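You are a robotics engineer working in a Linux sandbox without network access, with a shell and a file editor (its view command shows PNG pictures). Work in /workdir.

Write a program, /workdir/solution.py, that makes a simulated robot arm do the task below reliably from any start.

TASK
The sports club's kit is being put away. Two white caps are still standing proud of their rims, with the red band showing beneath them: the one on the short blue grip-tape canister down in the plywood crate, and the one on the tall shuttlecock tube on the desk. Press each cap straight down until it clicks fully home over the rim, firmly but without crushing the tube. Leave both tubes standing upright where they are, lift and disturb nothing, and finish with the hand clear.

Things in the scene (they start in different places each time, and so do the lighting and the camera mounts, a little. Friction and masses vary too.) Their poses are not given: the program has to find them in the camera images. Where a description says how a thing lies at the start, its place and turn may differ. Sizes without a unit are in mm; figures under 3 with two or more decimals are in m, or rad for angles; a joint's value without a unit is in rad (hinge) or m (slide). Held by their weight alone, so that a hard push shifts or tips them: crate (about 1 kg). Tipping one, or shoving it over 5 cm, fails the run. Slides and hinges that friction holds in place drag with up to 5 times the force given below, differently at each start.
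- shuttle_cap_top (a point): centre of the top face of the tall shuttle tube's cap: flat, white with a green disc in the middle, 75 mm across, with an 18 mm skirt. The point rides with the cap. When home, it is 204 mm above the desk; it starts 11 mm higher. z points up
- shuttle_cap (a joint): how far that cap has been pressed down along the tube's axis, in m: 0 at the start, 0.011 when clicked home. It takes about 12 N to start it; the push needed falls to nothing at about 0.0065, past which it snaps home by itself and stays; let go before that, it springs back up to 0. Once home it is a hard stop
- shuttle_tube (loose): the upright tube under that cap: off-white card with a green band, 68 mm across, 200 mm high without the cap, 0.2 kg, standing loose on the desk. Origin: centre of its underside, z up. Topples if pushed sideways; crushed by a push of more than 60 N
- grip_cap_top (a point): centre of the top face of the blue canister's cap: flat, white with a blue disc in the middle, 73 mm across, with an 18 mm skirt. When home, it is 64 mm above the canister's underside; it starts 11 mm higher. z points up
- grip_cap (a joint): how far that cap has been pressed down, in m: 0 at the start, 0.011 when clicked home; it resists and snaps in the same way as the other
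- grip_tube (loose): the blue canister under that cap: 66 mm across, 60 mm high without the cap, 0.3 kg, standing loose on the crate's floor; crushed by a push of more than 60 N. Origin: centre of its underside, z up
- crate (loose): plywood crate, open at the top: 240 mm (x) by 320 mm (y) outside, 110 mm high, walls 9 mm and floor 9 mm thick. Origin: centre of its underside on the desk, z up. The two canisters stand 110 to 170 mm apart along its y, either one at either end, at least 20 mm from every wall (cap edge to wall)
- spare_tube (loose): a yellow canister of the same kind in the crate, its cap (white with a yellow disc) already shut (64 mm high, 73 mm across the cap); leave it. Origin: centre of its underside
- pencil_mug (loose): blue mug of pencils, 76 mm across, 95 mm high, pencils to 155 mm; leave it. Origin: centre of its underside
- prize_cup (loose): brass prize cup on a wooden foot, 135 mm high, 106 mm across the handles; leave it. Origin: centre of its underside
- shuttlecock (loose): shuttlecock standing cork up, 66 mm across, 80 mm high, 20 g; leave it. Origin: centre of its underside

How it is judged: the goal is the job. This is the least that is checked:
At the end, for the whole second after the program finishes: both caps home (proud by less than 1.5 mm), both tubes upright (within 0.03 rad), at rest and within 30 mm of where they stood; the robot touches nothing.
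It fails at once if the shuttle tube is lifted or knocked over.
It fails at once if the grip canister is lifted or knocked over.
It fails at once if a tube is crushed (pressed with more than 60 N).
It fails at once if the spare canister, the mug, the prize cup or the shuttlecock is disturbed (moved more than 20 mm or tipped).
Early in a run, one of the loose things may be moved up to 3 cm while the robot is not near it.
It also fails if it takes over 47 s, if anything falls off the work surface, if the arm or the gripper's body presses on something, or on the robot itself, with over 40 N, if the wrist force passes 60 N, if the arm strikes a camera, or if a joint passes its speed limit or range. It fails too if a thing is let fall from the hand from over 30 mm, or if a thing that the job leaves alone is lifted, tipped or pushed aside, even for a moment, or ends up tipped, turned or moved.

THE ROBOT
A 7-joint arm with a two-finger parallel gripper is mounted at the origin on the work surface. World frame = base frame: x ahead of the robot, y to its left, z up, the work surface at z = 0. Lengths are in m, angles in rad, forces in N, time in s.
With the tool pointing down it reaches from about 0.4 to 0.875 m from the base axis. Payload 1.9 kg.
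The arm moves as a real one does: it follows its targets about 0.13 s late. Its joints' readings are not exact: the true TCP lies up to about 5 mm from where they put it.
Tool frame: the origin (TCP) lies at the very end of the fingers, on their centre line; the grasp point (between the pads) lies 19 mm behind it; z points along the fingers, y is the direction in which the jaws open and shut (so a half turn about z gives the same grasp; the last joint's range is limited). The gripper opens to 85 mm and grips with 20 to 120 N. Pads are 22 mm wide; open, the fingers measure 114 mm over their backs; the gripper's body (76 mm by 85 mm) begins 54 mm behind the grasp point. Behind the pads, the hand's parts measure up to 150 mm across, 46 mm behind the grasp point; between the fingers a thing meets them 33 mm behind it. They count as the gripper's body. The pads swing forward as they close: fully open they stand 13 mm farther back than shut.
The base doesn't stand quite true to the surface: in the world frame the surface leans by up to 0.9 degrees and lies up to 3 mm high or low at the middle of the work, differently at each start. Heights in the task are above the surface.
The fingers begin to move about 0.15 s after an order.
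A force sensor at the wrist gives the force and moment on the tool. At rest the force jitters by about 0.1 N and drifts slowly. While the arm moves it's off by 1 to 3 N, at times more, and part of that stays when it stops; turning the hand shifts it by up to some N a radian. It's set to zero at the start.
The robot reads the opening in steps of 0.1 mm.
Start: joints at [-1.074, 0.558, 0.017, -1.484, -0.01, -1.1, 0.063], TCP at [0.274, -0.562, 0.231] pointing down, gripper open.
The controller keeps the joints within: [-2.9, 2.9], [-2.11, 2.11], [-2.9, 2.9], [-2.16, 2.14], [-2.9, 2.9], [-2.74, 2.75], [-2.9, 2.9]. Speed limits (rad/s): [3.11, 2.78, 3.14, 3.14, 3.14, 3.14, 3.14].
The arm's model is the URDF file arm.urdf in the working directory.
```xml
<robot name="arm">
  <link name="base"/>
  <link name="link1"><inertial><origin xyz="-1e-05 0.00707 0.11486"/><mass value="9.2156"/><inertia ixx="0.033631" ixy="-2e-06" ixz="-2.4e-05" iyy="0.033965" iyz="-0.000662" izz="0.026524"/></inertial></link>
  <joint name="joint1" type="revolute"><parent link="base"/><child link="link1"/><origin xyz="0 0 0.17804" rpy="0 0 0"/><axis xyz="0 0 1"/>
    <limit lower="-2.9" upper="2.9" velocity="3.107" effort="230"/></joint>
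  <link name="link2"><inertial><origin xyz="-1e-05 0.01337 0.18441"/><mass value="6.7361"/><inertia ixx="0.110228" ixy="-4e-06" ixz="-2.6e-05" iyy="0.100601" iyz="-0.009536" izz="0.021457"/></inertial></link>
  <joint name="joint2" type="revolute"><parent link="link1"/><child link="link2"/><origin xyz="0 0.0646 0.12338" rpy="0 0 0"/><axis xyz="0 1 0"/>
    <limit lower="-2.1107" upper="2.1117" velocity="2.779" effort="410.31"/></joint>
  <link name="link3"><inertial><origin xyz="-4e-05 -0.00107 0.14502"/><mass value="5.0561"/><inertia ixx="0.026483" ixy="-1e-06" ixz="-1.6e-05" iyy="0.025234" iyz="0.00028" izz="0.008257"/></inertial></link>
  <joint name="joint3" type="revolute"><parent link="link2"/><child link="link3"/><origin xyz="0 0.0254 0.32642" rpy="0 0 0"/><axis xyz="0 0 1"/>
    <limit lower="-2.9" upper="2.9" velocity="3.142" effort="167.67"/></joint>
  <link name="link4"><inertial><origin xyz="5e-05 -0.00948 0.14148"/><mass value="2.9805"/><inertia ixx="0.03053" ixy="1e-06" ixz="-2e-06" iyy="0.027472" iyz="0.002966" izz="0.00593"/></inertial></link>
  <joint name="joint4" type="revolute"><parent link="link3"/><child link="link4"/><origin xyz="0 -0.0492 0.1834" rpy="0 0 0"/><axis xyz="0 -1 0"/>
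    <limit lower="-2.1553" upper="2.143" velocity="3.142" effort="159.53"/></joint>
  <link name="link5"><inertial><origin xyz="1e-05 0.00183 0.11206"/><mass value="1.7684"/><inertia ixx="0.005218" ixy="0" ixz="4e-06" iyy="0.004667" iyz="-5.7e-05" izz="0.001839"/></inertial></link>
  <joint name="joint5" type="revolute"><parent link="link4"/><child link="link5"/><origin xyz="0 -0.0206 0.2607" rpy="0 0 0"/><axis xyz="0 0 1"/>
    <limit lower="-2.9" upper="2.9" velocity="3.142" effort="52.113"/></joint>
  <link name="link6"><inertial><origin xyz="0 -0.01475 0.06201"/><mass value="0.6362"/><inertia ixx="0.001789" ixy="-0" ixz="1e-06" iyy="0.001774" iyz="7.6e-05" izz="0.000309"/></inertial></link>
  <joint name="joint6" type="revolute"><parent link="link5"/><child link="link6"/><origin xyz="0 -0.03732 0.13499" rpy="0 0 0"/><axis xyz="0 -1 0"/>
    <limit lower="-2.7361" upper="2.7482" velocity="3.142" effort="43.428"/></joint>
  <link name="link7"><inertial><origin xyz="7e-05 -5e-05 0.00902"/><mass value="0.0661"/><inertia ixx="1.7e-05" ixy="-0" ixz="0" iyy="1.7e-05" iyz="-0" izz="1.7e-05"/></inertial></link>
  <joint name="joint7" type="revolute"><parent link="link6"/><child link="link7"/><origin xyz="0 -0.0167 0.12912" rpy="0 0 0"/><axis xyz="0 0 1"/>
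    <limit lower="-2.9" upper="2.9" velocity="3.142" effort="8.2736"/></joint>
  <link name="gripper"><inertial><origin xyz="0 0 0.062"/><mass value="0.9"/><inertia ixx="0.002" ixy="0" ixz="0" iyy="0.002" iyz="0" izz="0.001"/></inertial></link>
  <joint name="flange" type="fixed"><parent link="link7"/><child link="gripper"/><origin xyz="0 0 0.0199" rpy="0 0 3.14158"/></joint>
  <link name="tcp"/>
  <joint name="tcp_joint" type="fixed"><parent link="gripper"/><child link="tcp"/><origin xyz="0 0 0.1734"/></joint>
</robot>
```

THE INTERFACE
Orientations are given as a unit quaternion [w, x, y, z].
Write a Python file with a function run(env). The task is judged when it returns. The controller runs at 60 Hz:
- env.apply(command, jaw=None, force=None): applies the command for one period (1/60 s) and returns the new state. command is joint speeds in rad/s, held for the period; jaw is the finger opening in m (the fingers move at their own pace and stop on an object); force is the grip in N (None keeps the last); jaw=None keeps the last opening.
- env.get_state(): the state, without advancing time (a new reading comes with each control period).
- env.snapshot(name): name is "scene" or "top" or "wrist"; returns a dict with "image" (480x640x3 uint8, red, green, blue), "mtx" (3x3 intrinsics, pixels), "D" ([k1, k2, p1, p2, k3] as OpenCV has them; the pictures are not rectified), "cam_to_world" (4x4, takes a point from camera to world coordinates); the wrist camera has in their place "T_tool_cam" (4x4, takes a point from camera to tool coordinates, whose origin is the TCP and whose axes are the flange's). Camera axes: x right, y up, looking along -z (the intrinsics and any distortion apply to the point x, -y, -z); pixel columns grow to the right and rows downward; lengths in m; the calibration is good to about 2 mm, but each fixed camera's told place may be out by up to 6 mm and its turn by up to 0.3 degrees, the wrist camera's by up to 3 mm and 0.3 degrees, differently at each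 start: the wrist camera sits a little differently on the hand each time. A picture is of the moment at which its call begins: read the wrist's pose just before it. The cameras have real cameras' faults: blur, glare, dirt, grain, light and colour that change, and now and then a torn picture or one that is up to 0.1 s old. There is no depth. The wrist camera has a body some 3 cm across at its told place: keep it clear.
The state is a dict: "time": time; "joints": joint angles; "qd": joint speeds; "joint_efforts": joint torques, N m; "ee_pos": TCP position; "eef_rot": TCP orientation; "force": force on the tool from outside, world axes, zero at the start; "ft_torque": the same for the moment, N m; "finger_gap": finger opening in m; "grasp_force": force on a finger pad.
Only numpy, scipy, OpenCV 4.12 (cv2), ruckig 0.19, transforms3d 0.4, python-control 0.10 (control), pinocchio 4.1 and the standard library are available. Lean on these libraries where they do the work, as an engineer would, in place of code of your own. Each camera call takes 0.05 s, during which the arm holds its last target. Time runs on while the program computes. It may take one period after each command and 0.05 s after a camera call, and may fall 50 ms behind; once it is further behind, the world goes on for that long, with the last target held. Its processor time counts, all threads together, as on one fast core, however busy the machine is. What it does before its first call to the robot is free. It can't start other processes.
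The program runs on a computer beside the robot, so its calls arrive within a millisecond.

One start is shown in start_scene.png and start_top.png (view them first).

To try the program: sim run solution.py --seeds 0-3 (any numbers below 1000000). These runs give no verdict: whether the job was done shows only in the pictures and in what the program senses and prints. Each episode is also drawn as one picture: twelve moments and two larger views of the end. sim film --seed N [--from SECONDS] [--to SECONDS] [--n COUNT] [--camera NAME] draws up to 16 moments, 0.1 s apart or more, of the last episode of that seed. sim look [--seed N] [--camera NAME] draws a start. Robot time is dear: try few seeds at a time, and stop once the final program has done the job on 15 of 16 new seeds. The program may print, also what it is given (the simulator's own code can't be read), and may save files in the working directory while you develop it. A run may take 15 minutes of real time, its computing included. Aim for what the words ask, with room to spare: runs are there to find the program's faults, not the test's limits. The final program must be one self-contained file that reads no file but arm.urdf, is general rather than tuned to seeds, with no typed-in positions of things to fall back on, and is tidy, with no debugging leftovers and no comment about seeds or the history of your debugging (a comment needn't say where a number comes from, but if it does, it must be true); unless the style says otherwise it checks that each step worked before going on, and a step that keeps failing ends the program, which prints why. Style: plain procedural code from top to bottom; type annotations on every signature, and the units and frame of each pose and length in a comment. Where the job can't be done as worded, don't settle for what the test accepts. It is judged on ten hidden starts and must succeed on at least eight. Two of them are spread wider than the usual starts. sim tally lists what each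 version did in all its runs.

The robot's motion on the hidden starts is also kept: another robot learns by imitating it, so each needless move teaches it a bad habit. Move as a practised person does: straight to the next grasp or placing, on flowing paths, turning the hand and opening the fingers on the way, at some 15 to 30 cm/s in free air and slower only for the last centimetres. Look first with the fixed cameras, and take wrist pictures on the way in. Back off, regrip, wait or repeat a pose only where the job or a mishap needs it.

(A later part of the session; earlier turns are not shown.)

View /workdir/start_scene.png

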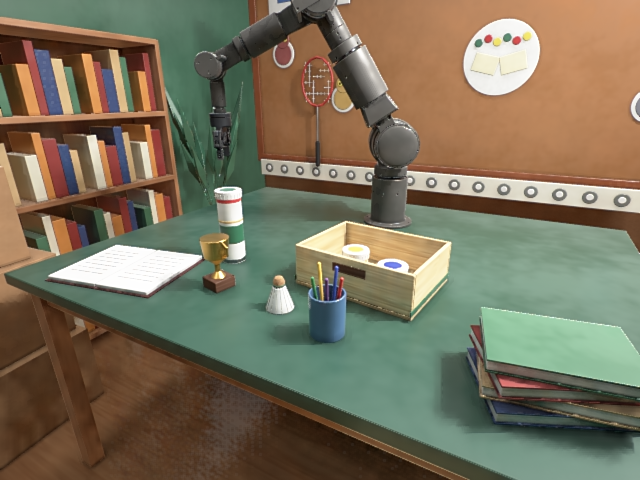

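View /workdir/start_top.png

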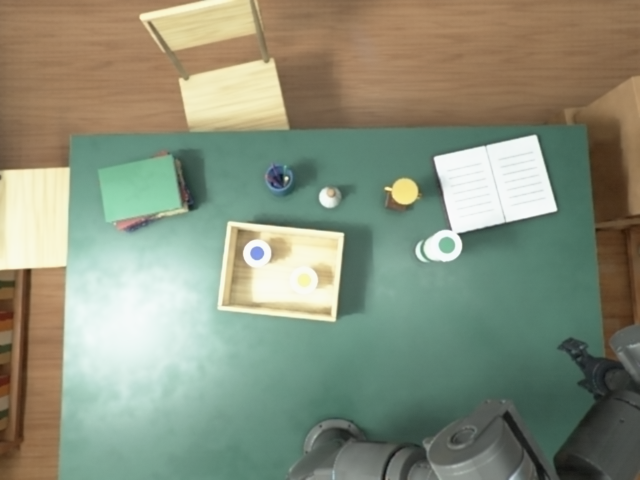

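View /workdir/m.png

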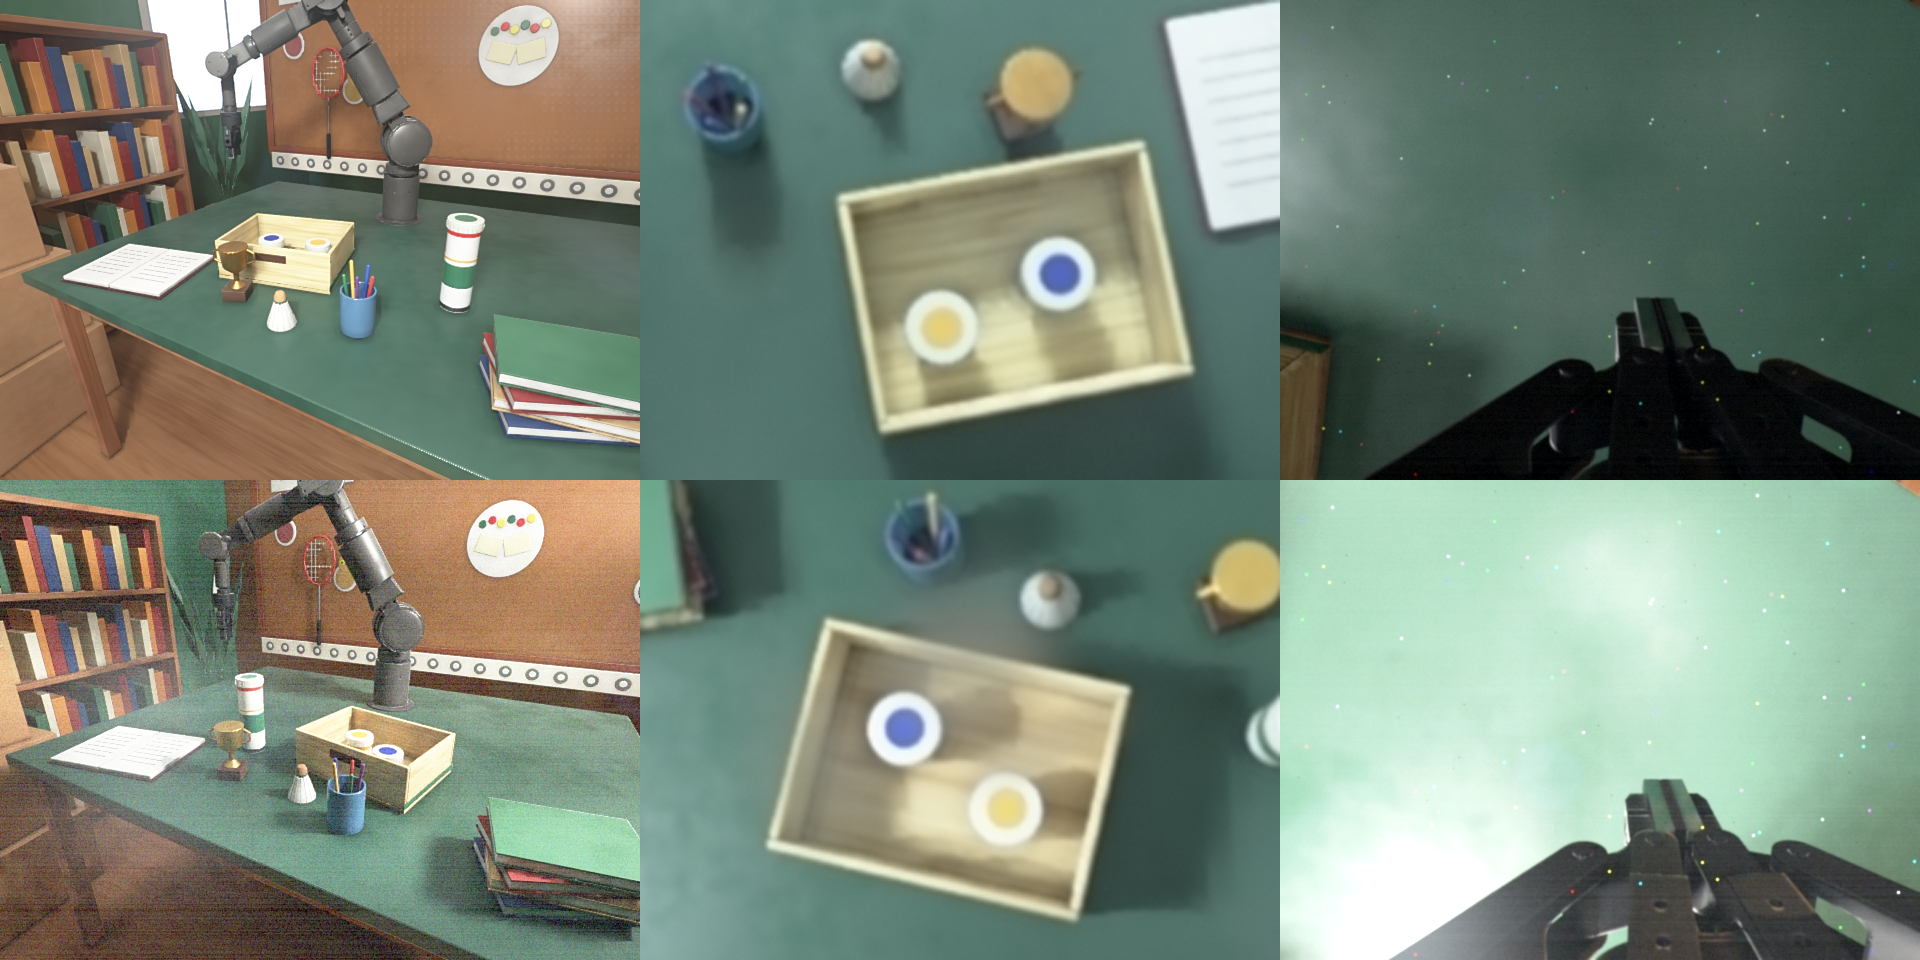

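```bash
cd /workdir; mkdir -p looks; time (for s in $(seq 100 147); do p=$(sim look --seed $s --camera top | awk '{print $2}'); mv $p looks/top_$s.png; done); python -c "
import cv2,numpy as np,glob
I=[cv2.imread(f)[110:400,110:530] for f in sorted(glob.glob('looks/top*'))]
I=[cv2.resize(i,(315,218),interpolation=cv2.INTER_AREA) for i in I]
cv2.imwrite('m.png',np.vstack([np.hstack(I[k:k+6]) for k in range(0,48,6)]))"
```

View /workdir/m.png

```text

real	4m28.950s
user	0m2.212s
sys	0m0.900s
```

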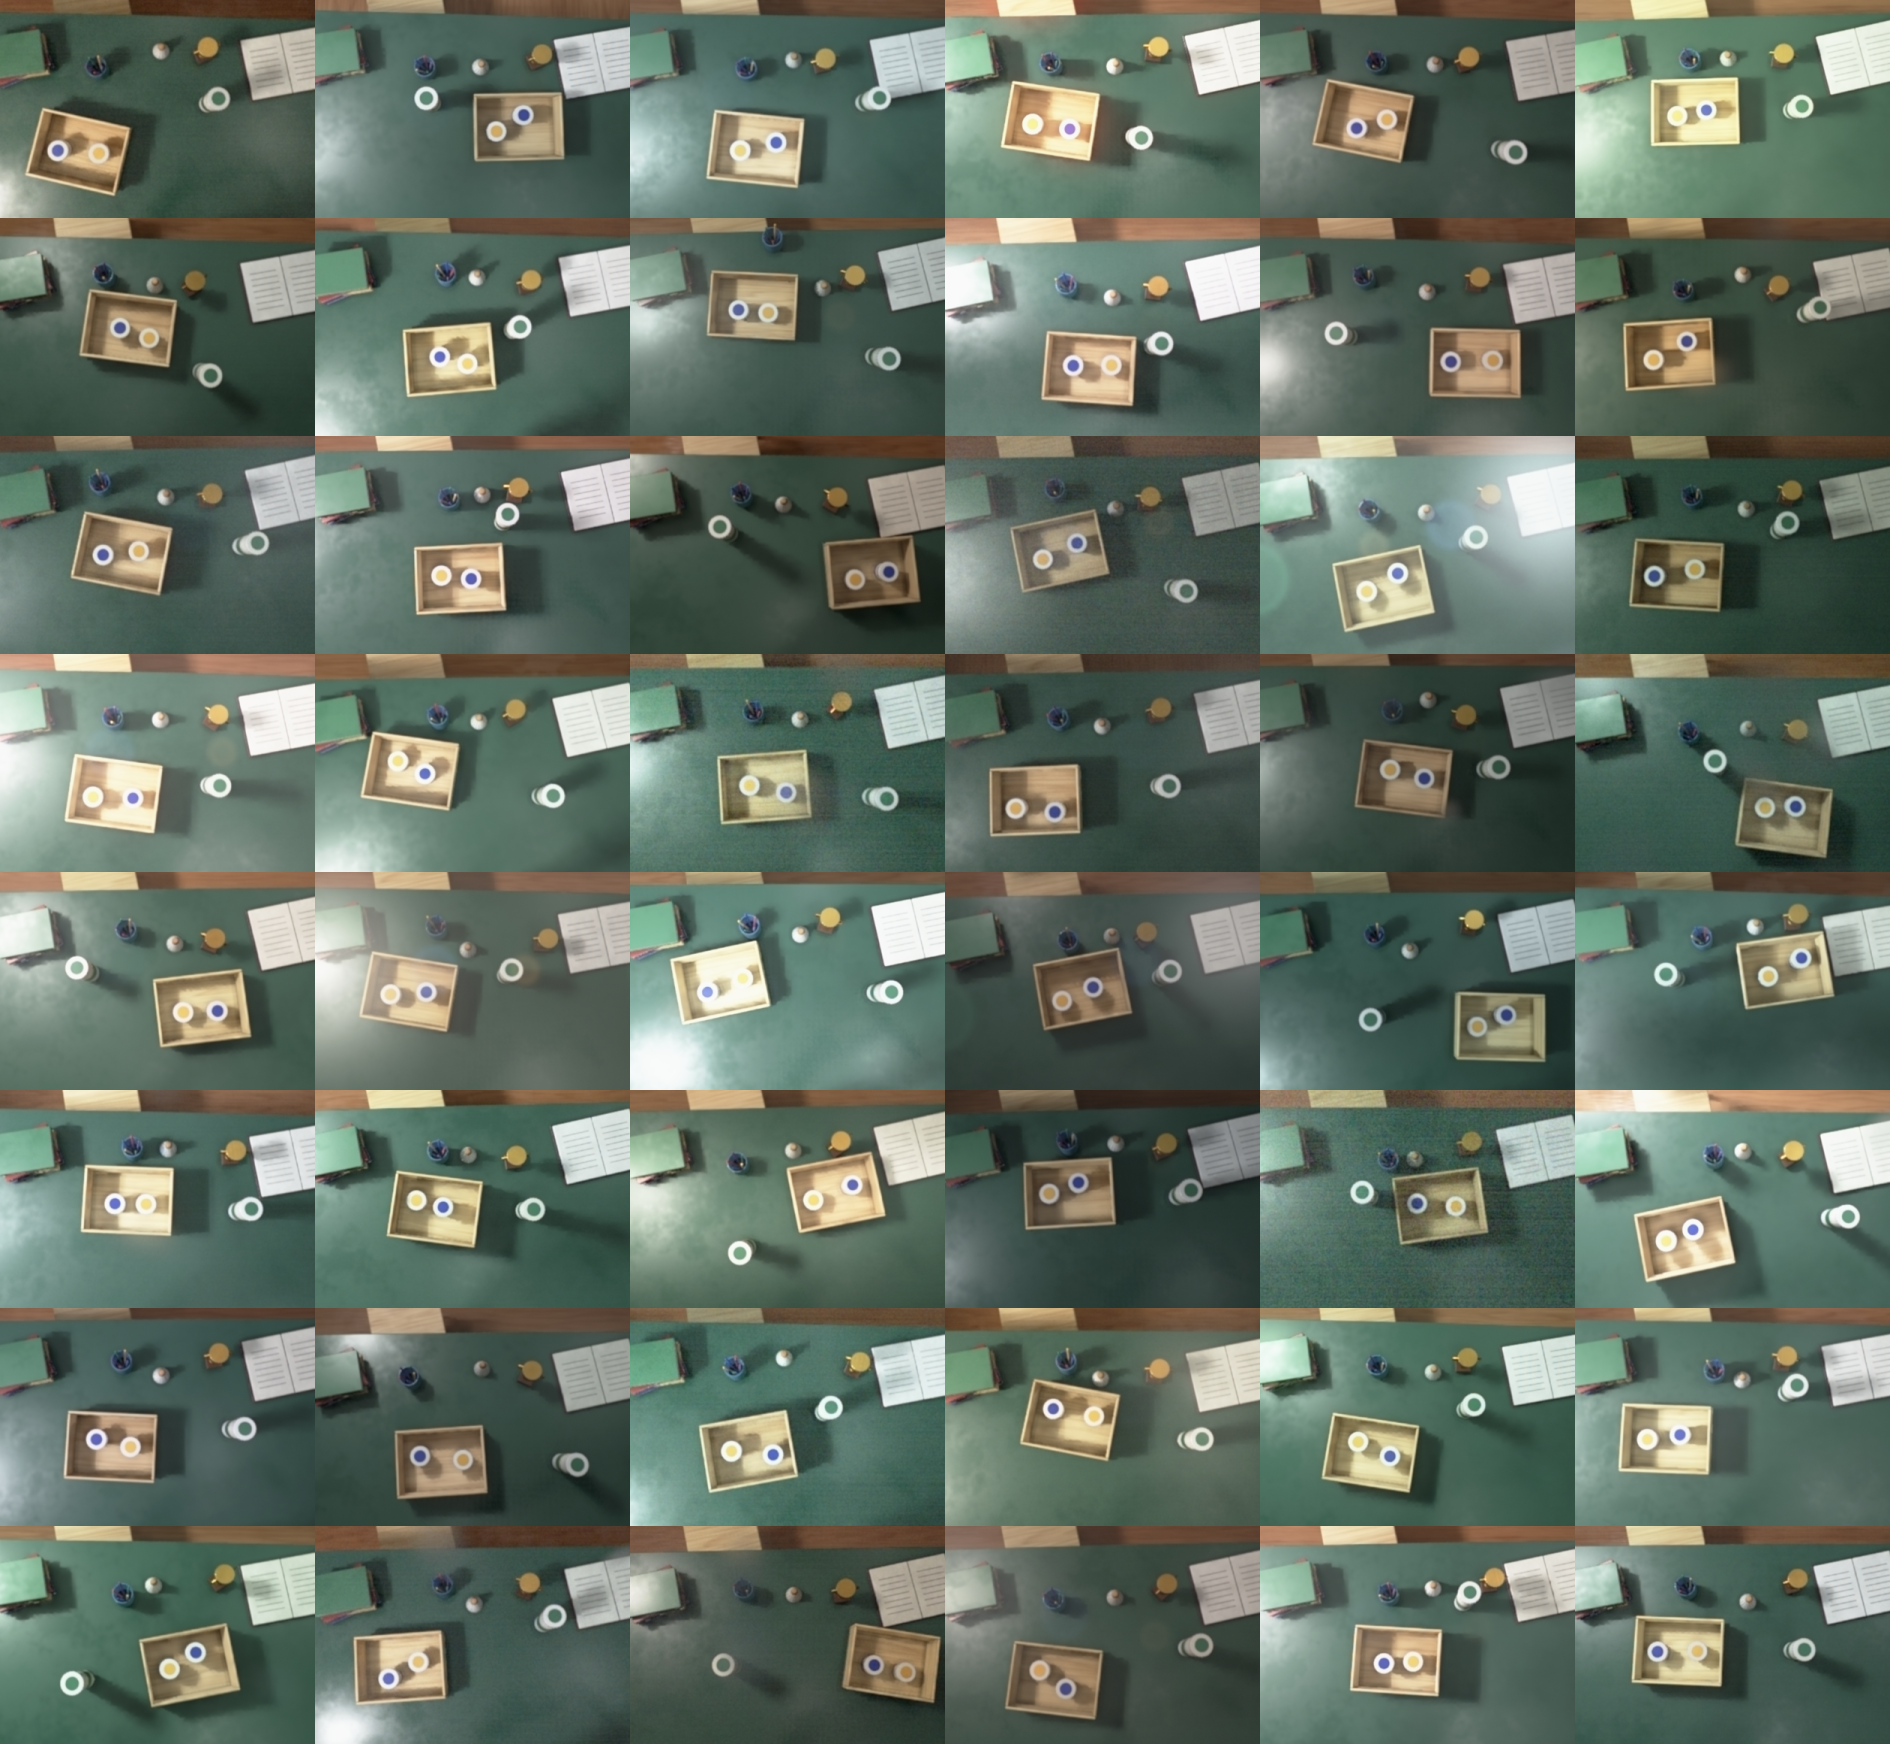

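```bash
cd /workdir; cat > solution.py <<'E'
"""Press home the caps of the shuttlecock tube and of the blue grip-tape canister.

The fixed cameras find both caps, the wrist camera corrects each on the way in, and the
shut fingertips press it down while the wrist force tells the touch and the hard stop.

Units are m, s, rad and N. Positions are in the world (base) frame unless a comment says
otherwise; "xy" is a horizontal position in that frame and "z" a height in it.
"""
from types import SimpleNamespace
from typing import Any

import cv2
import numpy as np
import pinocchio as pin
from ruckig import ControlInterface, InputParameter, OutputParameter, Ruckig

DT = 1 / 60  # s, control period

# The caps. top_z: m, world height of the proud cap's top face. radius, disc_radius: m.
# blueness: range of the disc's blue minus green, each as a share of the white round it.
# free_z: m, world height of the TCP from which it may leave the pressed cap sideways.
SHUTTLE = SimpleNamespace(name="shuttle tube", top_z=0.215, radius=0.0375, disc_radius=0.0205,
                          blueness=(-0.4, 0.08), free_z=0.220)
GRIP = SimpleNamespace(name="grip canister", top_z=0.084, radius=0.0365, disc_radius=0.020,
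                       blueness=(0.12, 1.0), free_z=0.120)
CAP_TRAVEL = 0.011  # m, from proud to home

# Vision
WORK_AREA = (np.array([0.25, -0.65]), np.array([1.0, 0.65]))  # m, world xy corners searched
WRIST_SEARCH = 0.10  # m, half side of the square searched round the expected cap
MIN_MATCH = 0.7  # least correlation with the pattern of a cap
AGREEMENT = 0.005  # m, horizontal, between two wrist sightings that confirm each other

# Motion
LOOK_HEIGHT = 0.105  # m above a cap: where the descent begins; also clears mug and cup
CONFIRM_HEIGHT = 0.050  # m above a cap: no lower until the wrist camera has confirmed it
SLOW_HEIGHT = 0.018  # m above a cap: covers the errors of the desk's and the arm's height
OVER_TUBE_Z = SHUTTLE.top_z + 0.035  # m, world height of the TCP when passing the tall tube
TUBE_BERTH = 0.14  # m, horizontal, TCP to the tall tube's axis: nearer, the hand may touch it
TRAVEL_SPEED = 0.26  # m/s, horizontal
LIFT_SPEED = 0.17  # m/s, vertical
ARM_JOINTS = [0, 1, 3, 4, 5, 6]  # the redundant third joint stays where it starts

# Pressing
TOUCH_SPEED = 0.02  # m/s, down to the cap
PRESS_SPEED = 0.010  # m/s, with the cap
TOUCH_FORCE = 5.0  # N, upward on the tool
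HOME_FORCE = 18.0  # N, against the hard stop
MAX_FORCE = 35.0  # N, at which a press is given up


def match_cap(shot: dict, cam_to_world: np.ndarray, seen: np.ndarray, cap: SimpleNamespace,
              area: tuple[np.ndarray, np.ndarray], pitch: float) -> np.ndarray | None:
    """Return the centre (m, world xy) of the cap's top face in a picture, or None.

    The picture is redrawn on the level plane of the cap's top, between the corners `area`
    (m, world xy) at `pitch` (m per cell). There the red channel, in which both discs are
    dark, is correlated with a disc in a white ring. `seen` is 1 at the usable pixels;
    `cam_to_world` is the camera's pose (m, world frame).
    """
    low, high = area
    world_to_cam = np.diag([1.0, -1.0, -1.0]) @ np.linalg.inv(cam_to_world)[:3]
    cell_to_world = np.array([[pitch, 0, low[0]], [0, pitch, low[1]], [0, 0, cap.top_z], [0, 0, 1]])
    size = tuple(int(n) for n in (high - low) / pitch)
    maps = cv2.initUndistortRectifyMap(shot["mtx"], shot["D"],
                                       np.linalg.inv(world_to_cam @ cell_to_world),
                                       np.eye(3), size, cv2.CV_32FC1)
    weight = cv2.remap(seen, *maps, cv2.INTER_NEAREST).astype(np.float32)
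    plane = cv2.remap(cv2.medianBlur(shot["image"], 3), *maps, cv2.INTER_LINEAR)
    red, green, blue = cv2.split(plane.astype(np.float32) / 255)
    layers = cv2.merge([weight, weight * red, weight * red**2, weight * (blue - green)])

    half = int(cap.radius / pitch)
    radius = pitch * np.hypot(*np.mgrid[-half:half + 1, -half:half + 1])  # m from the centre
    disc = np.clip((cap.disc_radius - radius) / pitch + 0.5, 0, 1)
    ring = (radius < cap.radius - 0.003) * (1 - disc)
    means, cover = [], []
    for part in (disc, ring):
        sums = cv2.filter2D(layers, -1, (part / part.sum()).astype(np.float32),
                            borderType=cv2.BORDER_CONSTANT)
        cover.append(sums[..., 0])
        means.append(sums[..., 1:] / np.maximum(sums[..., :1], 1e-3))
    in_disc, in_ring = means
    contrast = in_ring[..., 0] - in_disc[..., 0]
    scatter = sum(mean[..., 1] - mean[..., 0]**2 for mean in means)
    match = contrast / np.sqrt(contrast**2 + 2 * np.maximum(scatter, 0) + 1e-3)
    blueness = (in_disc[..., 2] - in_ring[..., 2]) / np.maximum(in_ring[..., 0], 0.05)
    match[(np.minimum(*cover) < 0.55)
          | (blueness < cap.blueness[0]) | (blueness > cap.blueness[1])] = 0
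    _, best, _, cell = cv2.minMaxLoc(match)
    return low + pitch * np.array(cell) if best > MIN_MATCH else None


def find_caps(env: Any) -> dict[str, np.ndarray]:
    """Return each cap's centre (m, world xy) by name, as the fixed cameras see it."""
    places = {}
    for camera in ("top", "top", "scene", "top", "scene"):
        shot = env.snapshot(camera)
        seen = np.ones(shot["image"].shape[:2], np.uint8)
        for cap in (SHUTTLE, GRIP):
            if cap.name not in places:
                xy = match_cap(shot, shot["cam_to_world"], seen, cap, WORK_AREA, 0.003)
                if xy is not None:
                    places[cap.name] = xy
        if len(places) == 2:
            return places
    raise RuntimeError(f"the fixed cameras show only these caps: {list(places)}")


def sight_cap(arm: SimpleNamespace, cap: SimpleNamespace, near: np.ndarray) -> np.ndarray | None:
    """Return the cap's centre (m, world xy) near `near` in a new wrist picture, or None."""
    state = arm.env.get_state()
    shot = arm.env.snapshot("wrist")
    tool = pin.SE3(pin.Quaternion(*state["eef_rot"]).normalized(), np.array(state["ee_pos"]))
    # The hand fills the picture from the fingertips' near edge (m, tool frame) downward.
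    edge = np.linalg.inv(shot["T_tool_cam"]) @ [0.016, 0, 0, 1]
    edge_row = int(shot["mtx"][1, 2] + shot["mtx"][1, 1] * edge[1] / edge[2])
    seen = np.ones(shot["image"].shape[:2], np.uint8)
    seen[edge_row:] = 0
    return match_cap(shot, tool.homogeneous @ shot["T_tool_cam"], seen, cap,
                     (near - WRIST_SEARCH, near + WRIST_SEARCH), 0.001)


def make_axes(position: list[float], speed: list[float], accel: list[float]) -> SimpleNamespace:
    """Return a jerk-limited trajectory generator at rest at `position` (m or rad, world)."""
    count = len(position)
    plan = InputParameter(count)
    plan.current_position = plan.target_position = position
    plan.max_velocity, plan.max_acceleration = speed, accel
    plan.max_jerk = [10 * a for a in accel]
    return SimpleNamespace(generator=Ruckig(count, DT), plan=plan, out=OutputParameter(count))


def make_arm(env: Any, model: pin.Model) -> SimpleNamespace:
    """Return the arm's command state: joint targets and a level and a vertical generator."""
    state = env.get_state()
    data, tcp, q = model.createData(), model.getFrameId("tcp"), np.array(state["joints"])
    pin.framesForwardKinematics(model, data, q)
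    pose = data.oMf[tcp]  # m, TCP in the world frame
    x, y, z = pose.translation
    turn = np.arctan2(pose.rotation[1, 0], pose.rotation[0, 0]) - np.arctan2(y, x)
    return SimpleNamespace(env=env, model=model, data=data, tcp=tcp, q=q, state=state, turn=turn,
                           level=make_axes([x, y], [TRAVEL_SPEED] * 2, [0.7] * 2),
                           vertical=make_axes([z], [LIFT_SPEED], [0.8]))


def commanded(arm: SimpleNamespace) -> tuple[np.ndarray, float]:
    """Return the TCP's present target: xy and z (m, world)."""
    return np.array(arm.level.plan.current_position), arm.vertical.plan.current_position[0]


def aim_level(arm: SimpleNamespace, xy: np.ndarray) -> None:
    """Send the TCP in a straight line toward `xy` (m, world)."""
    way = np.abs(xy - commanded(arm)[0]) + 1e-6
    arm.level.plan.max_velocity = list(TRAVEL_SPEED * np.maximum(way / np.linalg.norm(way), 0.3))
    arm.level.plan.target_position = list(xy)


def aim_height(arm: SimpleNamespace, z: float, end_speed: float = 0.0) -> None:
    """Send the TCP toward height `z` (m, world), to arrive sinking at `end_speed` (m/s)."""
    plan = arm.vertical.plan
    plan.control_interface = ControlInterface.Position
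    plan.target_position, plan.target_velocity = [z], [-end_speed]


def aim_sinking(arm: SimpleNamespace, speed: float) -> None:
    """Let the TCP sink steadily at `speed` (m/s)."""
    arm.vertical.plan.control_interface = ControlInterface.Velocity
    arm.vertical.plan.target_velocity = [-speed]


def step(arm: SimpleNamespace) -> None:
    """Advance one period, the fingers shut and pointing down, the hand turning with the base."""
    for axes in (arm.level, arm.vertical):
        axes.generator.update(axes.plan, axes.out)
        axes.out.pass_to_input(axes.plan)
    (x, y), z = commanded(arm)
    goal = pin.SE3(pin.rpy.rpyToMatrix(np.pi, 0.0, np.arctan2(y, x) + arm.turn),
                   np.array([x, y, z]))  # m, TCP in the world frame
    q = arm.q.copy()
    for _ in range(2):
        pin.framesForwardKinematics(arm.model, arm.data, q)
        error = pin.log6(arm.data.oMf[arm.tcp].actInv(goal)).vector
        jacobian = pin.computeFrameJacobian(arm.model, arm.data, q, arm.tcp, pin.LOCAL)
        q[ARM_JOINTS] += np.linalg.solve(jacobian[:, ARM_JOINTS], error)
    speeds = (q - arm.q) / DT
    if np.any(np.abs(speeds) > 0.8 * arm.model.velocityLimit):
        raise RuntimeError(f"the arm cannot reach {goal.translation.round(3)}")
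    arm.q = q
    arm.state = arm.env.apply(speeds, jaw=0.0)


def distance_to_way(point: np.ndarray, start: np.ndarray, end: np.ndarray) -> float:
    """Return the distance (m) of `point` from the segment `start`-`end` (m, world xy)."""
    way = end - start
    share = np.clip((point - start) @ way / (way @ way + 1e-12), 0, 1)
    return float(np.linalg.norm(start + share * way - point))


def travel(arm: SimpleNamespace, cap: SimpleNamespace, xy: np.ndarray, tube_xy: np.ndarray,
           free_z: float) -> None:
    """Carry the hand until it is nearly over the cap at `xy` (m, world).

    It sets off sideways once above `free_z` (m, world) and high enough to clear in time
    the tall tube at `tube_xy` (m, world), and stays above that tube while near it.
    """
    under_way = False
    while True:
        here, z = commanded(arm)
        if np.linalg.norm(xy - here) < 0.03 and z > cap.top_z + CONFIRM_HEIGHT:
            return
        tube_ahead = distance_to_way(tube_xy, here, xy) < TUBE_BERTH
        aim_height(arm, max(cap.top_z + LOOK_HEIGHT, OVER_TUBE_Z if tube_ahead else 0.0))
        to_tube = np.linalg.norm(tube_xy - here)
        time_to_rise = (SHUTTLE.free_z - z) / LIFT_SPEED if tube_ahead else 0.0
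        time_to_tube = max(to_tube - TUBE_BERTH, 0.0) / TRAVEL_SPEED
        if not under_way and z >= free_z and time_to_rise <= time_to_tube:
            aim_level(arm, xy)
            under_way = True
        step(arm)


def descend(arm: SimpleNamespace, cap: SimpleNamespace, xy: np.ndarray) -> np.ndarray:
    """Sink to just above the cap expected at `xy` (m, world), steering by the wrist camera.

    Returns the cap's centre (m, world xy). Two sightings in a row must agree, because
    any one picture may be torn or late.
    """
    aim_height(arm, cap.top_z + CONFIRM_HEIGHT)
    previous = None
    for _ in range(10):
        for _ in range(10):
            step(arm)
        sighting = sight_cap(arm, cap, xy)
        if sighting is None:
            continue
        xy = sighting
        aim_level(arm, xy)
        if previous is not None and np.linalg.norm(xy - previous) < AGREEMENT:
            break
        previous = xy
    else:
        raise RuntimeError(f"the wrist camera cannot confirm the cap of the {cap.name}")
    while np.linalg.norm(commanded(arm)[0] - xy) > 0.008:
        step(arm)
    aim_height(arm, cap.top_z + SLOW_HEIGHT, TOUCH_SPEED)
    while commanded(arm)[1] > cap.top_z + SLOW_HEIGHT + 0.001:
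        step(arm)
    return xy


def press(arm: SimpleNamespace, cap: SimpleNamespace) -> str | None:
    """Press the cap down to its hard stop. Return None if it is home, or else what is wrong."""
    aim_sinking(arm, TOUCH_SPEED)
    readings = []
    for _ in range(6):
        step(arm)
        readings.append(arm.state["force"][2])
    zero = np.median(readings)  # N, the sensor's offset in free air
    touch_z = None  # m, world height of the TCP at first touch
    while True:
        step(arm)
        force, z = arm.state["force"][2] - zero, arm.state["ee_pos"][2]
        if touch_z is None:
            if force > TOUCH_FORCE:
                touch_z = z
                aim_sinking(arm, PRESS_SPEED)
            elif z < cap.top_z - CAP_TRAVEL - SLOW_HEIGHT:
                return "the fingers met nothing"
            continue
        depth = touch_z - z  # m
        if force > HOME_FORCE and depth > CAP_TRAVEL - 0.003:
            print(f"{cap.name}: cap home, {1000 * depth:.1f} mm down at {force:.0f} N")
            return None
        if force > MAX_FORCE:
            return f"it stuck {1000 * depth:.1f} mm down at {force:.0f} N"
        if depth > 2 * CAP_TRAVEL:
            return "it gave way without a stop"


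def lift(arm: SimpleNamespace, z: float) -> None:
    """Raise the TCP straight up to `z` (m, world) and let it come to rest."""
    aim_height(arm, z)
    while abs(commanded(arm)[1] - z) > 1e-4:
        step(arm)
    for _ in range(10):
        step(arm)


def run(env: Any) -> None:
    """Press both caps home, the nearer one first, and lift the hand clear."""
    cv2.setNumThreads(1)
    model = pin.buildModelFromUrdf("arm.urdf")
    arm = make_arm(env, model)
    try:
        places = find_caps(env)  # m, world xy
        start_xy, free_z = commanded(arm)[0], 0.0
        for cap in sorted((SHUTTLE, GRIP), key=lambda c: np.linalg.norm(places[c.name] - start_xy)):
            travel(arm, cap, places[cap.name], places[SHUTTLE.name], free_z)
            for _ in range(3):
                places[cap.name] = descend(arm, cap, places[cap.name])
                fault = press(arm, cap)
                if fault is None:
                    break
                print(f"{cap.name}: cap not home, {fault}")
                lift(arm, cap.top_z + LOOK_HEIGHT)
            else:
                raise RuntimeError(f"the cap of the {cap.name} does not go home")
            free_z = cap.free_z
        lift(arm, free_z + 0.05)
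    except RuntimeError as error:
        print(f"Stopped: {error}")
E
cat > offline.py <<'E'
import cv2,numpy as np,glob,pickle,time,re
src=open('solution.py').read().replace("    return low + pitch * np.array(cell)","    m2=match.copy(); cv2.circle(m2,cell,int(0.03/pitch),0,-1); global DBG; DBG=(best,m2.max(),blueness[cell[1],cell[0]],contrast[cell[1],cell[0]])\n    return low + pitch * np.array(cell)")
S={};exec(src,S);cv2.setNumThreads(1)
np.set_printoptions(precision=3,suppress=True,linewidth=200)
if __name__=='__main__':
  P=[pickle.load(open(f,'rb')) for f in sorted(glob.glob('data/probe*'))]
  def go(sh):
    o=[]
    for c in('SHUTTLE','GRIP'):
        t=time.process_time();xy=S['match_cap'](sh,sh['cam_to_world'],np.ones((480,640),np.uint8),S[c],S['WORK_AREA'],.003)
        o+=[xy,np.array(S['DBG'])]
    print(*o,np.round(np.linalg.norm(o[0]-o[2]),3) if o[0] is not None and o[2] is not None else None,round(time.process_time()-t,3))
  for d in P: go(d['top']);go(d['scene'])
  for f in sorted(glob.glob('looks/top*')):
    sh=dict(P[0]['top']);sh['image']=cv2.imread(f)[...,::-1].copy();print(f[-7:-4],end=' ');go(sh)
E
python offline.py
```

```text
[0.538 0.331] [ 0.926  0.653 -0.052  0.413] [ 0.562 -0.176] [0.941 0.59  0.264 0.455] 0.508 0.248
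[0.559 0.328] [ 0.92   0.593 -0.063  0.406] [ 0.58  -0.176] [0.92  0.551 0.304 0.479] 0.504 0.202
[ 0.583 -0.218] [ 0.93   0.665 -0.059  0.442] [0.58  0.187] [0.941 0.492 0.249 0.435] 0.405 0.24
[ 0.574 -0.227] [ 0.864  0.598 -0.075  0.235] [0.562 0.178] [0.935 0.607 0.339 0.464] 0.405 0.239
100 [ 0.61  -0.185] [ 0.913  0.657 -0.046  0.376] [0.427 0.364] [0.928 0.514 0.216 0.436] 0.579 0.236
101 [0.604 0.163] [ 0.939  0.619 -0.055  0.453] [ 0.562 -0.179] [0.933 0.545 0.234 0.468] 0.345 0.235
102 [ 0.613 -0.29 ] [ 0.928  0.679 -0.063  0.425] [0.46  0.049] [0.934 0.575 0.239 0.471] 0.372 0.205
103 [ 0.481 -0.113] [ 0.932  0.647 -0.075  0.404] [0.505 0.127] [0.915 0.491 0.242 0.294] 0.241 0.207
104 [ 0.436 -0.308] [ 0.917  0.632 -0.051  0.386] [0.508 0.226] [0.934 0.448 0.217 0.472] 0.539 0.206
105 [ 0.583 -0.215] [ 0.936  0.649 -0.066  0.408] [0.574 0.103] [0.935 0.587 0.241 0.44 ] 0.318 0.235
106 [ 0.418 -0.161] [ 0.929  0.652 -0.034  0.389] [0.574 0.145] [0.932 0.701 0.231 0.459] 0.343 0.236
107 [ 0.574 -0.143] [ 0.945  0.635 -0.056  0.439] [0.472 0.124] [0.934 0.513 0.254 0.479] 0.286 0.203
108 [ 0.475 -0.32 ] [ 0.911  0.663 -0.048  0.341] [0.64  0.187] [0.929 0.394 0.19  0.41 ] 0.533 0.234
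109 [ 0.52  -0.179] [ 0.932  0.665 -0.062  0.449] [0.439 0.112] [0.935 0.64  0.222 0.469] 0.302 0.224
110 [0.547 0.274] [ 0.94   0.62  -0.046  0.379] [ 0.457 -0.113] [0.936 0.568 0.205 0.428] 0.397 0.215
111 [ 0.64  -0.275] [ 0.937  0.588 -0.028  0.369] [0.526 0.172] [0.937 0.644 0.224 0.478] 0.461 0.244
112 [ 0.583 -0.317] [ 0.912  0.614 -0.031  0.346] [0.541 0.205] [0.939 0.343 0.222 0.48 ] 0.524 0.24
113 [ 0.673 -0.101] [ 0.935  0.655 -0.059  0.48 ] [0.46  0.013] [0.937 0.486 0.24  0.508] 0.242 0.219
114 [0.625 0.232] [ 0.928  0.641 -0.043  0.396] [ 0.487 -0.362] [0.929 0.524 0.24  0.378] 0.61 0.221
115 [ 0.427 -0.26 ] [ 0.929  0.614 -0.037  0.31 ] [0.586 0.103] [0.924 0.151 0.187 0.362] 0.396 0.242
116 [ 0.598 -0.179] [ 0.922  0.658 -0.016  0.237] [0.478 0.079] [0.941 0.    0.215 0.43 ] 0.285 0.238
117 [ 0.646 -0.167] [ 0.922  0.611 -0.055  0.345] [0.463 0.289] [0.921 0.643 0.235 0.407] 0.491 0.207
118 [ 0.502 -0.191] [ 0.934  0.649 -0.054  0.39 ] [0.454 0.094] [0.927 0.274 0.25  0.396] 0.289 0.209
119 [ 0.469 -0.251] [ 0.936  0.669 -0.057  0.424] [0.538 0.181] [0.929 0.385 0.245 0.47 ] 0.437 0.196
120 [ 0.46  -0.311] [ 0.926  0.672 -0.066  0.377] [0.475 0.013] [0.917 0.445 0.165 0.316] 0.324 0.21
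121 [ 0.499 -0.203] [ 0.915  0.66  -0.047  0.352] [0.403 0.178] [0.927 0.505 0.221 0.43 ] 0.393 0.263
122 [ 0.562 -0.254] [ 0.925  0.627 -0.058  0.316] [ 0.526 -0.017] [0.926 0.23  0.231 0.368] 0.24 0.271
123 [0.577 0.07 ] [ 0.925  0.68  -0.051  0.393] [ 0.427 -0.221] [0.934 0.524 0.236 0.409] 0.327 0.221
124 [0.61  0.274] [ 0.939  0.695 -0.054  0.311] [ 0.475 -0.209] [0.936 0.379 0.232 0.5  ] 0.502 0.235
125 [ 0.61  -0.116] [ 0.927  0.685 -0.044  0.341] [0.538 0.175] [0.94  0.    0.161 0.364] 0.3 0.203
126 [ 0.541 -0.329] [ 0.939  0.702 -0.075  0.437] [0.535 0.298] [0.932 0.592 0.216 0.338] 0.627 0.24
127 [ 0.607 -0.209] [ 0.927  0.648 -0.038  0.279] [0.556 0.043] [0.931 0.282 0.198 0.361] 0.257 0.229
128 [0.445 0.16 ] [ 0.934  0.619 -0.063  0.377] [ 0.463 -0.317] [0.927 0.607 0.246 0.362] 0.477 0.242
129 [0.589 0.226] [ 0.935  0.619 -0.052  0.419] [ 0.67  -0.245] [0.932 0.522 0.258 0.45 ] 0.478 0.248
130 [ 0.544 -0.293] [ 0.928  0.691 -0.065  0.471] [0.562 0.163] [0.941 0.455 0.274 0.479] 0.456 0.249
131 [ 0.541 -0.188] [ 0.931  0.599 -0.053  0.429] [0.55  0.115] [0.945 0.68  0.267 0.506] 0.303 0.22
132 [0.397 0.16 ] [ 0.932  0.693 -0.081  0.408] [ 0.637 -0.23 ] [0.943 0.643 0.222 0.486] 0.458 0.231
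133 [ 0.604 -0.278] [ 0.921  0.594 -0.071  0.303] [0.64  0.097] [0.927 0.557 0.236 0.379] 0.377 0.247
134 [0.589 0.19 ] [ 0.934  0.645 -0.051  0.423] [0.565 0.01 ] [0.897 0.601 0.208 0.378] 0.182 0.242
135 [ 0.52  -0.365] [ 0.936  0.67  -0.06   0.44 ] [0.469 0.148] [0.912 0.517 0.275 0.445] 0.516 0.207
136 [ 0.538 -0.272] [ 0.931  0.648 -0.06   0.43 ] [0.496 0.229] [0.932 0.466 0.228 0.468] 0.503 0.225
137 [ 0.421 -0.329] [ 0.923  0.686 -0.056  0.333] [0.436 0.196] [0.93  0.618 0.216 0.403] 0.525 0.234
138 [ 0.604 -0.128] [ 0.928  0.59  -0.061  0.442] [0.445 0.058] [0.943 0.631 0.268 0.509] 0.245 0.238
139 [ 0.505 -0.311] [ 0.926  0.61  -0.039  0.384] [0.607 0.187] [0.935 0.457 0.209 0.498] 0.508 0.241
140 [ 0.613 -0.173] [ 0.936  0.633 -0.063  0.459] [0.439 0.106] [0.944 0.7   0.228 0.485] 0.329 0.217
141 [ 0.679 -0.197] [ 0.931  0.663 -0.059  0.449] [0.514 0.196] [0.928 0.437 0.245 0.44 ] 0.426 0.241
142 [0.412 0.28 ] [ 0.937  0.649 -0.068  0.459] [ 0.52  -0.131] [0.94  0.79  0.236 0.501] 0.425 0.225
143 [ 0.637 -0.257] [ 0.917  0.674 -0.055  0.418] [0.421 0.307] [0.932 0.461 0.21  0.442] 0.604 0.208
144 [0.472 0.217] [ 0.903  0.673 -0.009  0.288] [ 0.475 -0.308] [0.934 0.    0.241 0.4  ] 0.525 0.211
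145 [ 0.544 -0.311] [ 0.917  0.642 -0.033  0.309] [0.385 0.136] [0.924 0.    0.224 0.36 ] 0.474 0.213
146 [ 0.715 -0.158] [ 0.944  0.655 -0.052  0.47 ] [0.475 0.127] [0.926 0.604 0.242 0.492] 0.373 0.245
147 [ 0.526 -0.221] [ 0.928  0.668 -0.049  0.404] [0.517 0.277] [0.924 0.771 0.237 0.451] 0.498 0.209
```

```bash
cd /workdir; python - <<'E'
s=open('solution.py').read()
s=s.replace("from ruckig import ControlInterface, InputParameter, OutputParameter, Ruckig","from ruckig import ControlInterface, InputParameter, OutputParameter, Ruckig, Synchronization")
s=s.replace("    plan.max_jerk = [10 * a for a in accel]\n","    plan.max_jerk = [10 * a for a in accel]\n    plan.synchronization = Synchronization.Phase\n")
s=s.replace("WORK_AREA, 0.003","WORK_AREA, 0.004").replace("MIN_MATCH = 0.7 ","MIN_MATCH = 0.8 ")
open('solution.py','w').write(s)
E
cat > wrap.txt <<'E'

import pickle, time
_run=run; _step=step; _sight=sight_cap
LOG={'s':[],'shots':[],'sight':[]}
def step(arm):
    _step(arm); xy,z=commanded(arm); s=arm.state
    LOG['s'].append([s['time'],*xy,z,*s['ee_pos'],*s['force'],*s['ft_torque']])
def sight_cap(arm,cap,near):
    t=arm.env.get_state(); r=_sight(arm,cap,near)
    LOG['sight'].append((t,cap.name,near,r))
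    print('  sight t=%.2f h=%.3f'%(t['time'],t['ee_pos'][2]-cap.top_z),'off',np.round(1000*(t['ee_pos'][:2]-near)),'->',None if r is None else np.round(1000*(r-near),1))
    return r
class W:
    def __init__(s,e): s.e=e; s.apply=e.apply; s.get_state=e.get_state
    def snapshot(s,n):
        d=s.e.snapshot(n); LOG['shots'].append((n,d)); return d
def run(env):
    try: _run(W(env))
    finally:
        LOG['end']=env.snapshot('scene')
        pickle.dump(LOG,open(f'data/log_{time.time_ns()}.pk','wb'))
E
cat > plot.py <<'E'
import cv2,numpy as np,pickle,glob,sys
def plot(series,w=950,h=260,title=''):
    im=np.full((h,w,3),255,np.uint8)
    X=np.concatenate([s[0] for s in series]);Y=np.concatenate([s[1] for s in series])
    x0,x1,y0,y1=X.min(),X.max(),Y.min(),Y.max()+1e-9
    f=lambda x,y:np.c_[50+(x-x0)/(x1-x0)*(w-60),h-20-(y-y0)/(y1-y0)*(h-40)].astype(np.int32)
    for v in np.linspace(y0,y1,6): p=f(np.array([x0,x1]),np.array([v,v]));cv2.line(im,p[0],p[1],(225,)*3);cv2.putText(im,'%.3g'%v,(0,p[0][1]),0,.4,(0,0,0))
    for v in np.linspace(x0,x1,11): p=f(np.array([v,v]),np.array([y0,y1]));cv2.line(im,p[0],p[1],(225,)*3);cv2.putText(im,'%.3g'%v,(p[0][0]-15,h-4),0,.4,(0,0,0))
    for s,c in zip(series,[(200,0,0),(0,140,0),(0,0,220),(0,0,0)]): cv2.polylines(im,[f(*s)],False,c)
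    cv2.putText(im,title,(60,14),0,.5,(0,0,0));return im
n=int(sys.argv[1]);cols=[];W=[]
for f in sorted(glob.glob('data/log*'))[-n:]:
    L=pickle.load(open(f,'rb'));s=np.array(L['s']);t=s[:,0]
    v=np.diff(s[:,4:7],axis=0)/np.diff(t)[:,None]
    cols.append(np.vstack([plot([(t,s[:,3]),(t,s[:,6])],title='z'),plot([(t[1:],np.linalg.norm(v[:,:2],axis=1)),(t[1:],v[:,2])],title='v'),plot([(t,s[:,7+i]) for i in range(3)],title='F'),plot([(s[:,5],s[:,6])],title='yz')]))
    w=[cv2.resize(d['image'][...,::-1],(320,240)) for k,d in L['shots'] if k=='wrist'][:6]
    W.append(np.hstack(w+[np.zeros((240,320,3),np.uint8)]*(6-len(w))))
cv2.imwrite('p.png',np.hstack(cols[-2:]));cv2.imwrite('m.png',np.vstack(W))
E
cat solution.py wrap.txt > dev.py; sim run dev.py --seeds 0-1; python plot.py 2
```

View /workdir/p.png

View /workdir/m.png

```text
seed 0: ran (12.22 s, 0.07 s of it while the program computed)
  peaks (forces smoothed over 0.04 s; joint_speed as a share of its limit): {'wrist_N': 29.36, 'joint_speed': 0.14}
  printed:
      sight t=2.13 h=0.109 off [-17. -16.] -> [ 0. -2.]
      sight t=2.35 h=0.097 off [-1.  0.] -> [0. 0.]
    shuttle tube: cap home, 11.1 mm down at 19 N
      sight t=7.20 h=0.108 off [ -1. -22.] -> [-3. -5.]
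      sight t=7.42 h=0.096 off [3. 3.] -> [0. 0.]
    grip canister: cap home, 11.1 mm down at 19 N
seed 1: ran (13.19 s, 0.06 s of it while the program computed)
  peaks (forces smoothed over 0.04 s; joint_speed as a share of its limit): {'wrist_N': 25.93, 'joint_speed': 0.15}
  printed:
      sight t=2.23 h=0.106 off [-15. -17.] -> [  3. -10.]
      sight t=2.44 h=0.095 off [-5.  9.] -> [ 0. -1.]
    grip canister: cap home, 11.2 mm down at 19 N
      sight t=7.78 h=0.107 off [  3. -28.] -> [ 6. -1.]
      sight t=7.99 h=0.095 off [-5. -4.] -> [ 0. -8.]
      sight t=8.21 h=0.070 off [ 1. 10.] -> [2. 1.]
    shuttle tube: cap home, 11.1 mm down at 19 N
seed 0 drawn, picture: /workdir/pics/film_4_0.png
seed 1 drawn, picture: /workdir/pics/film_4_1.png
2 run
```

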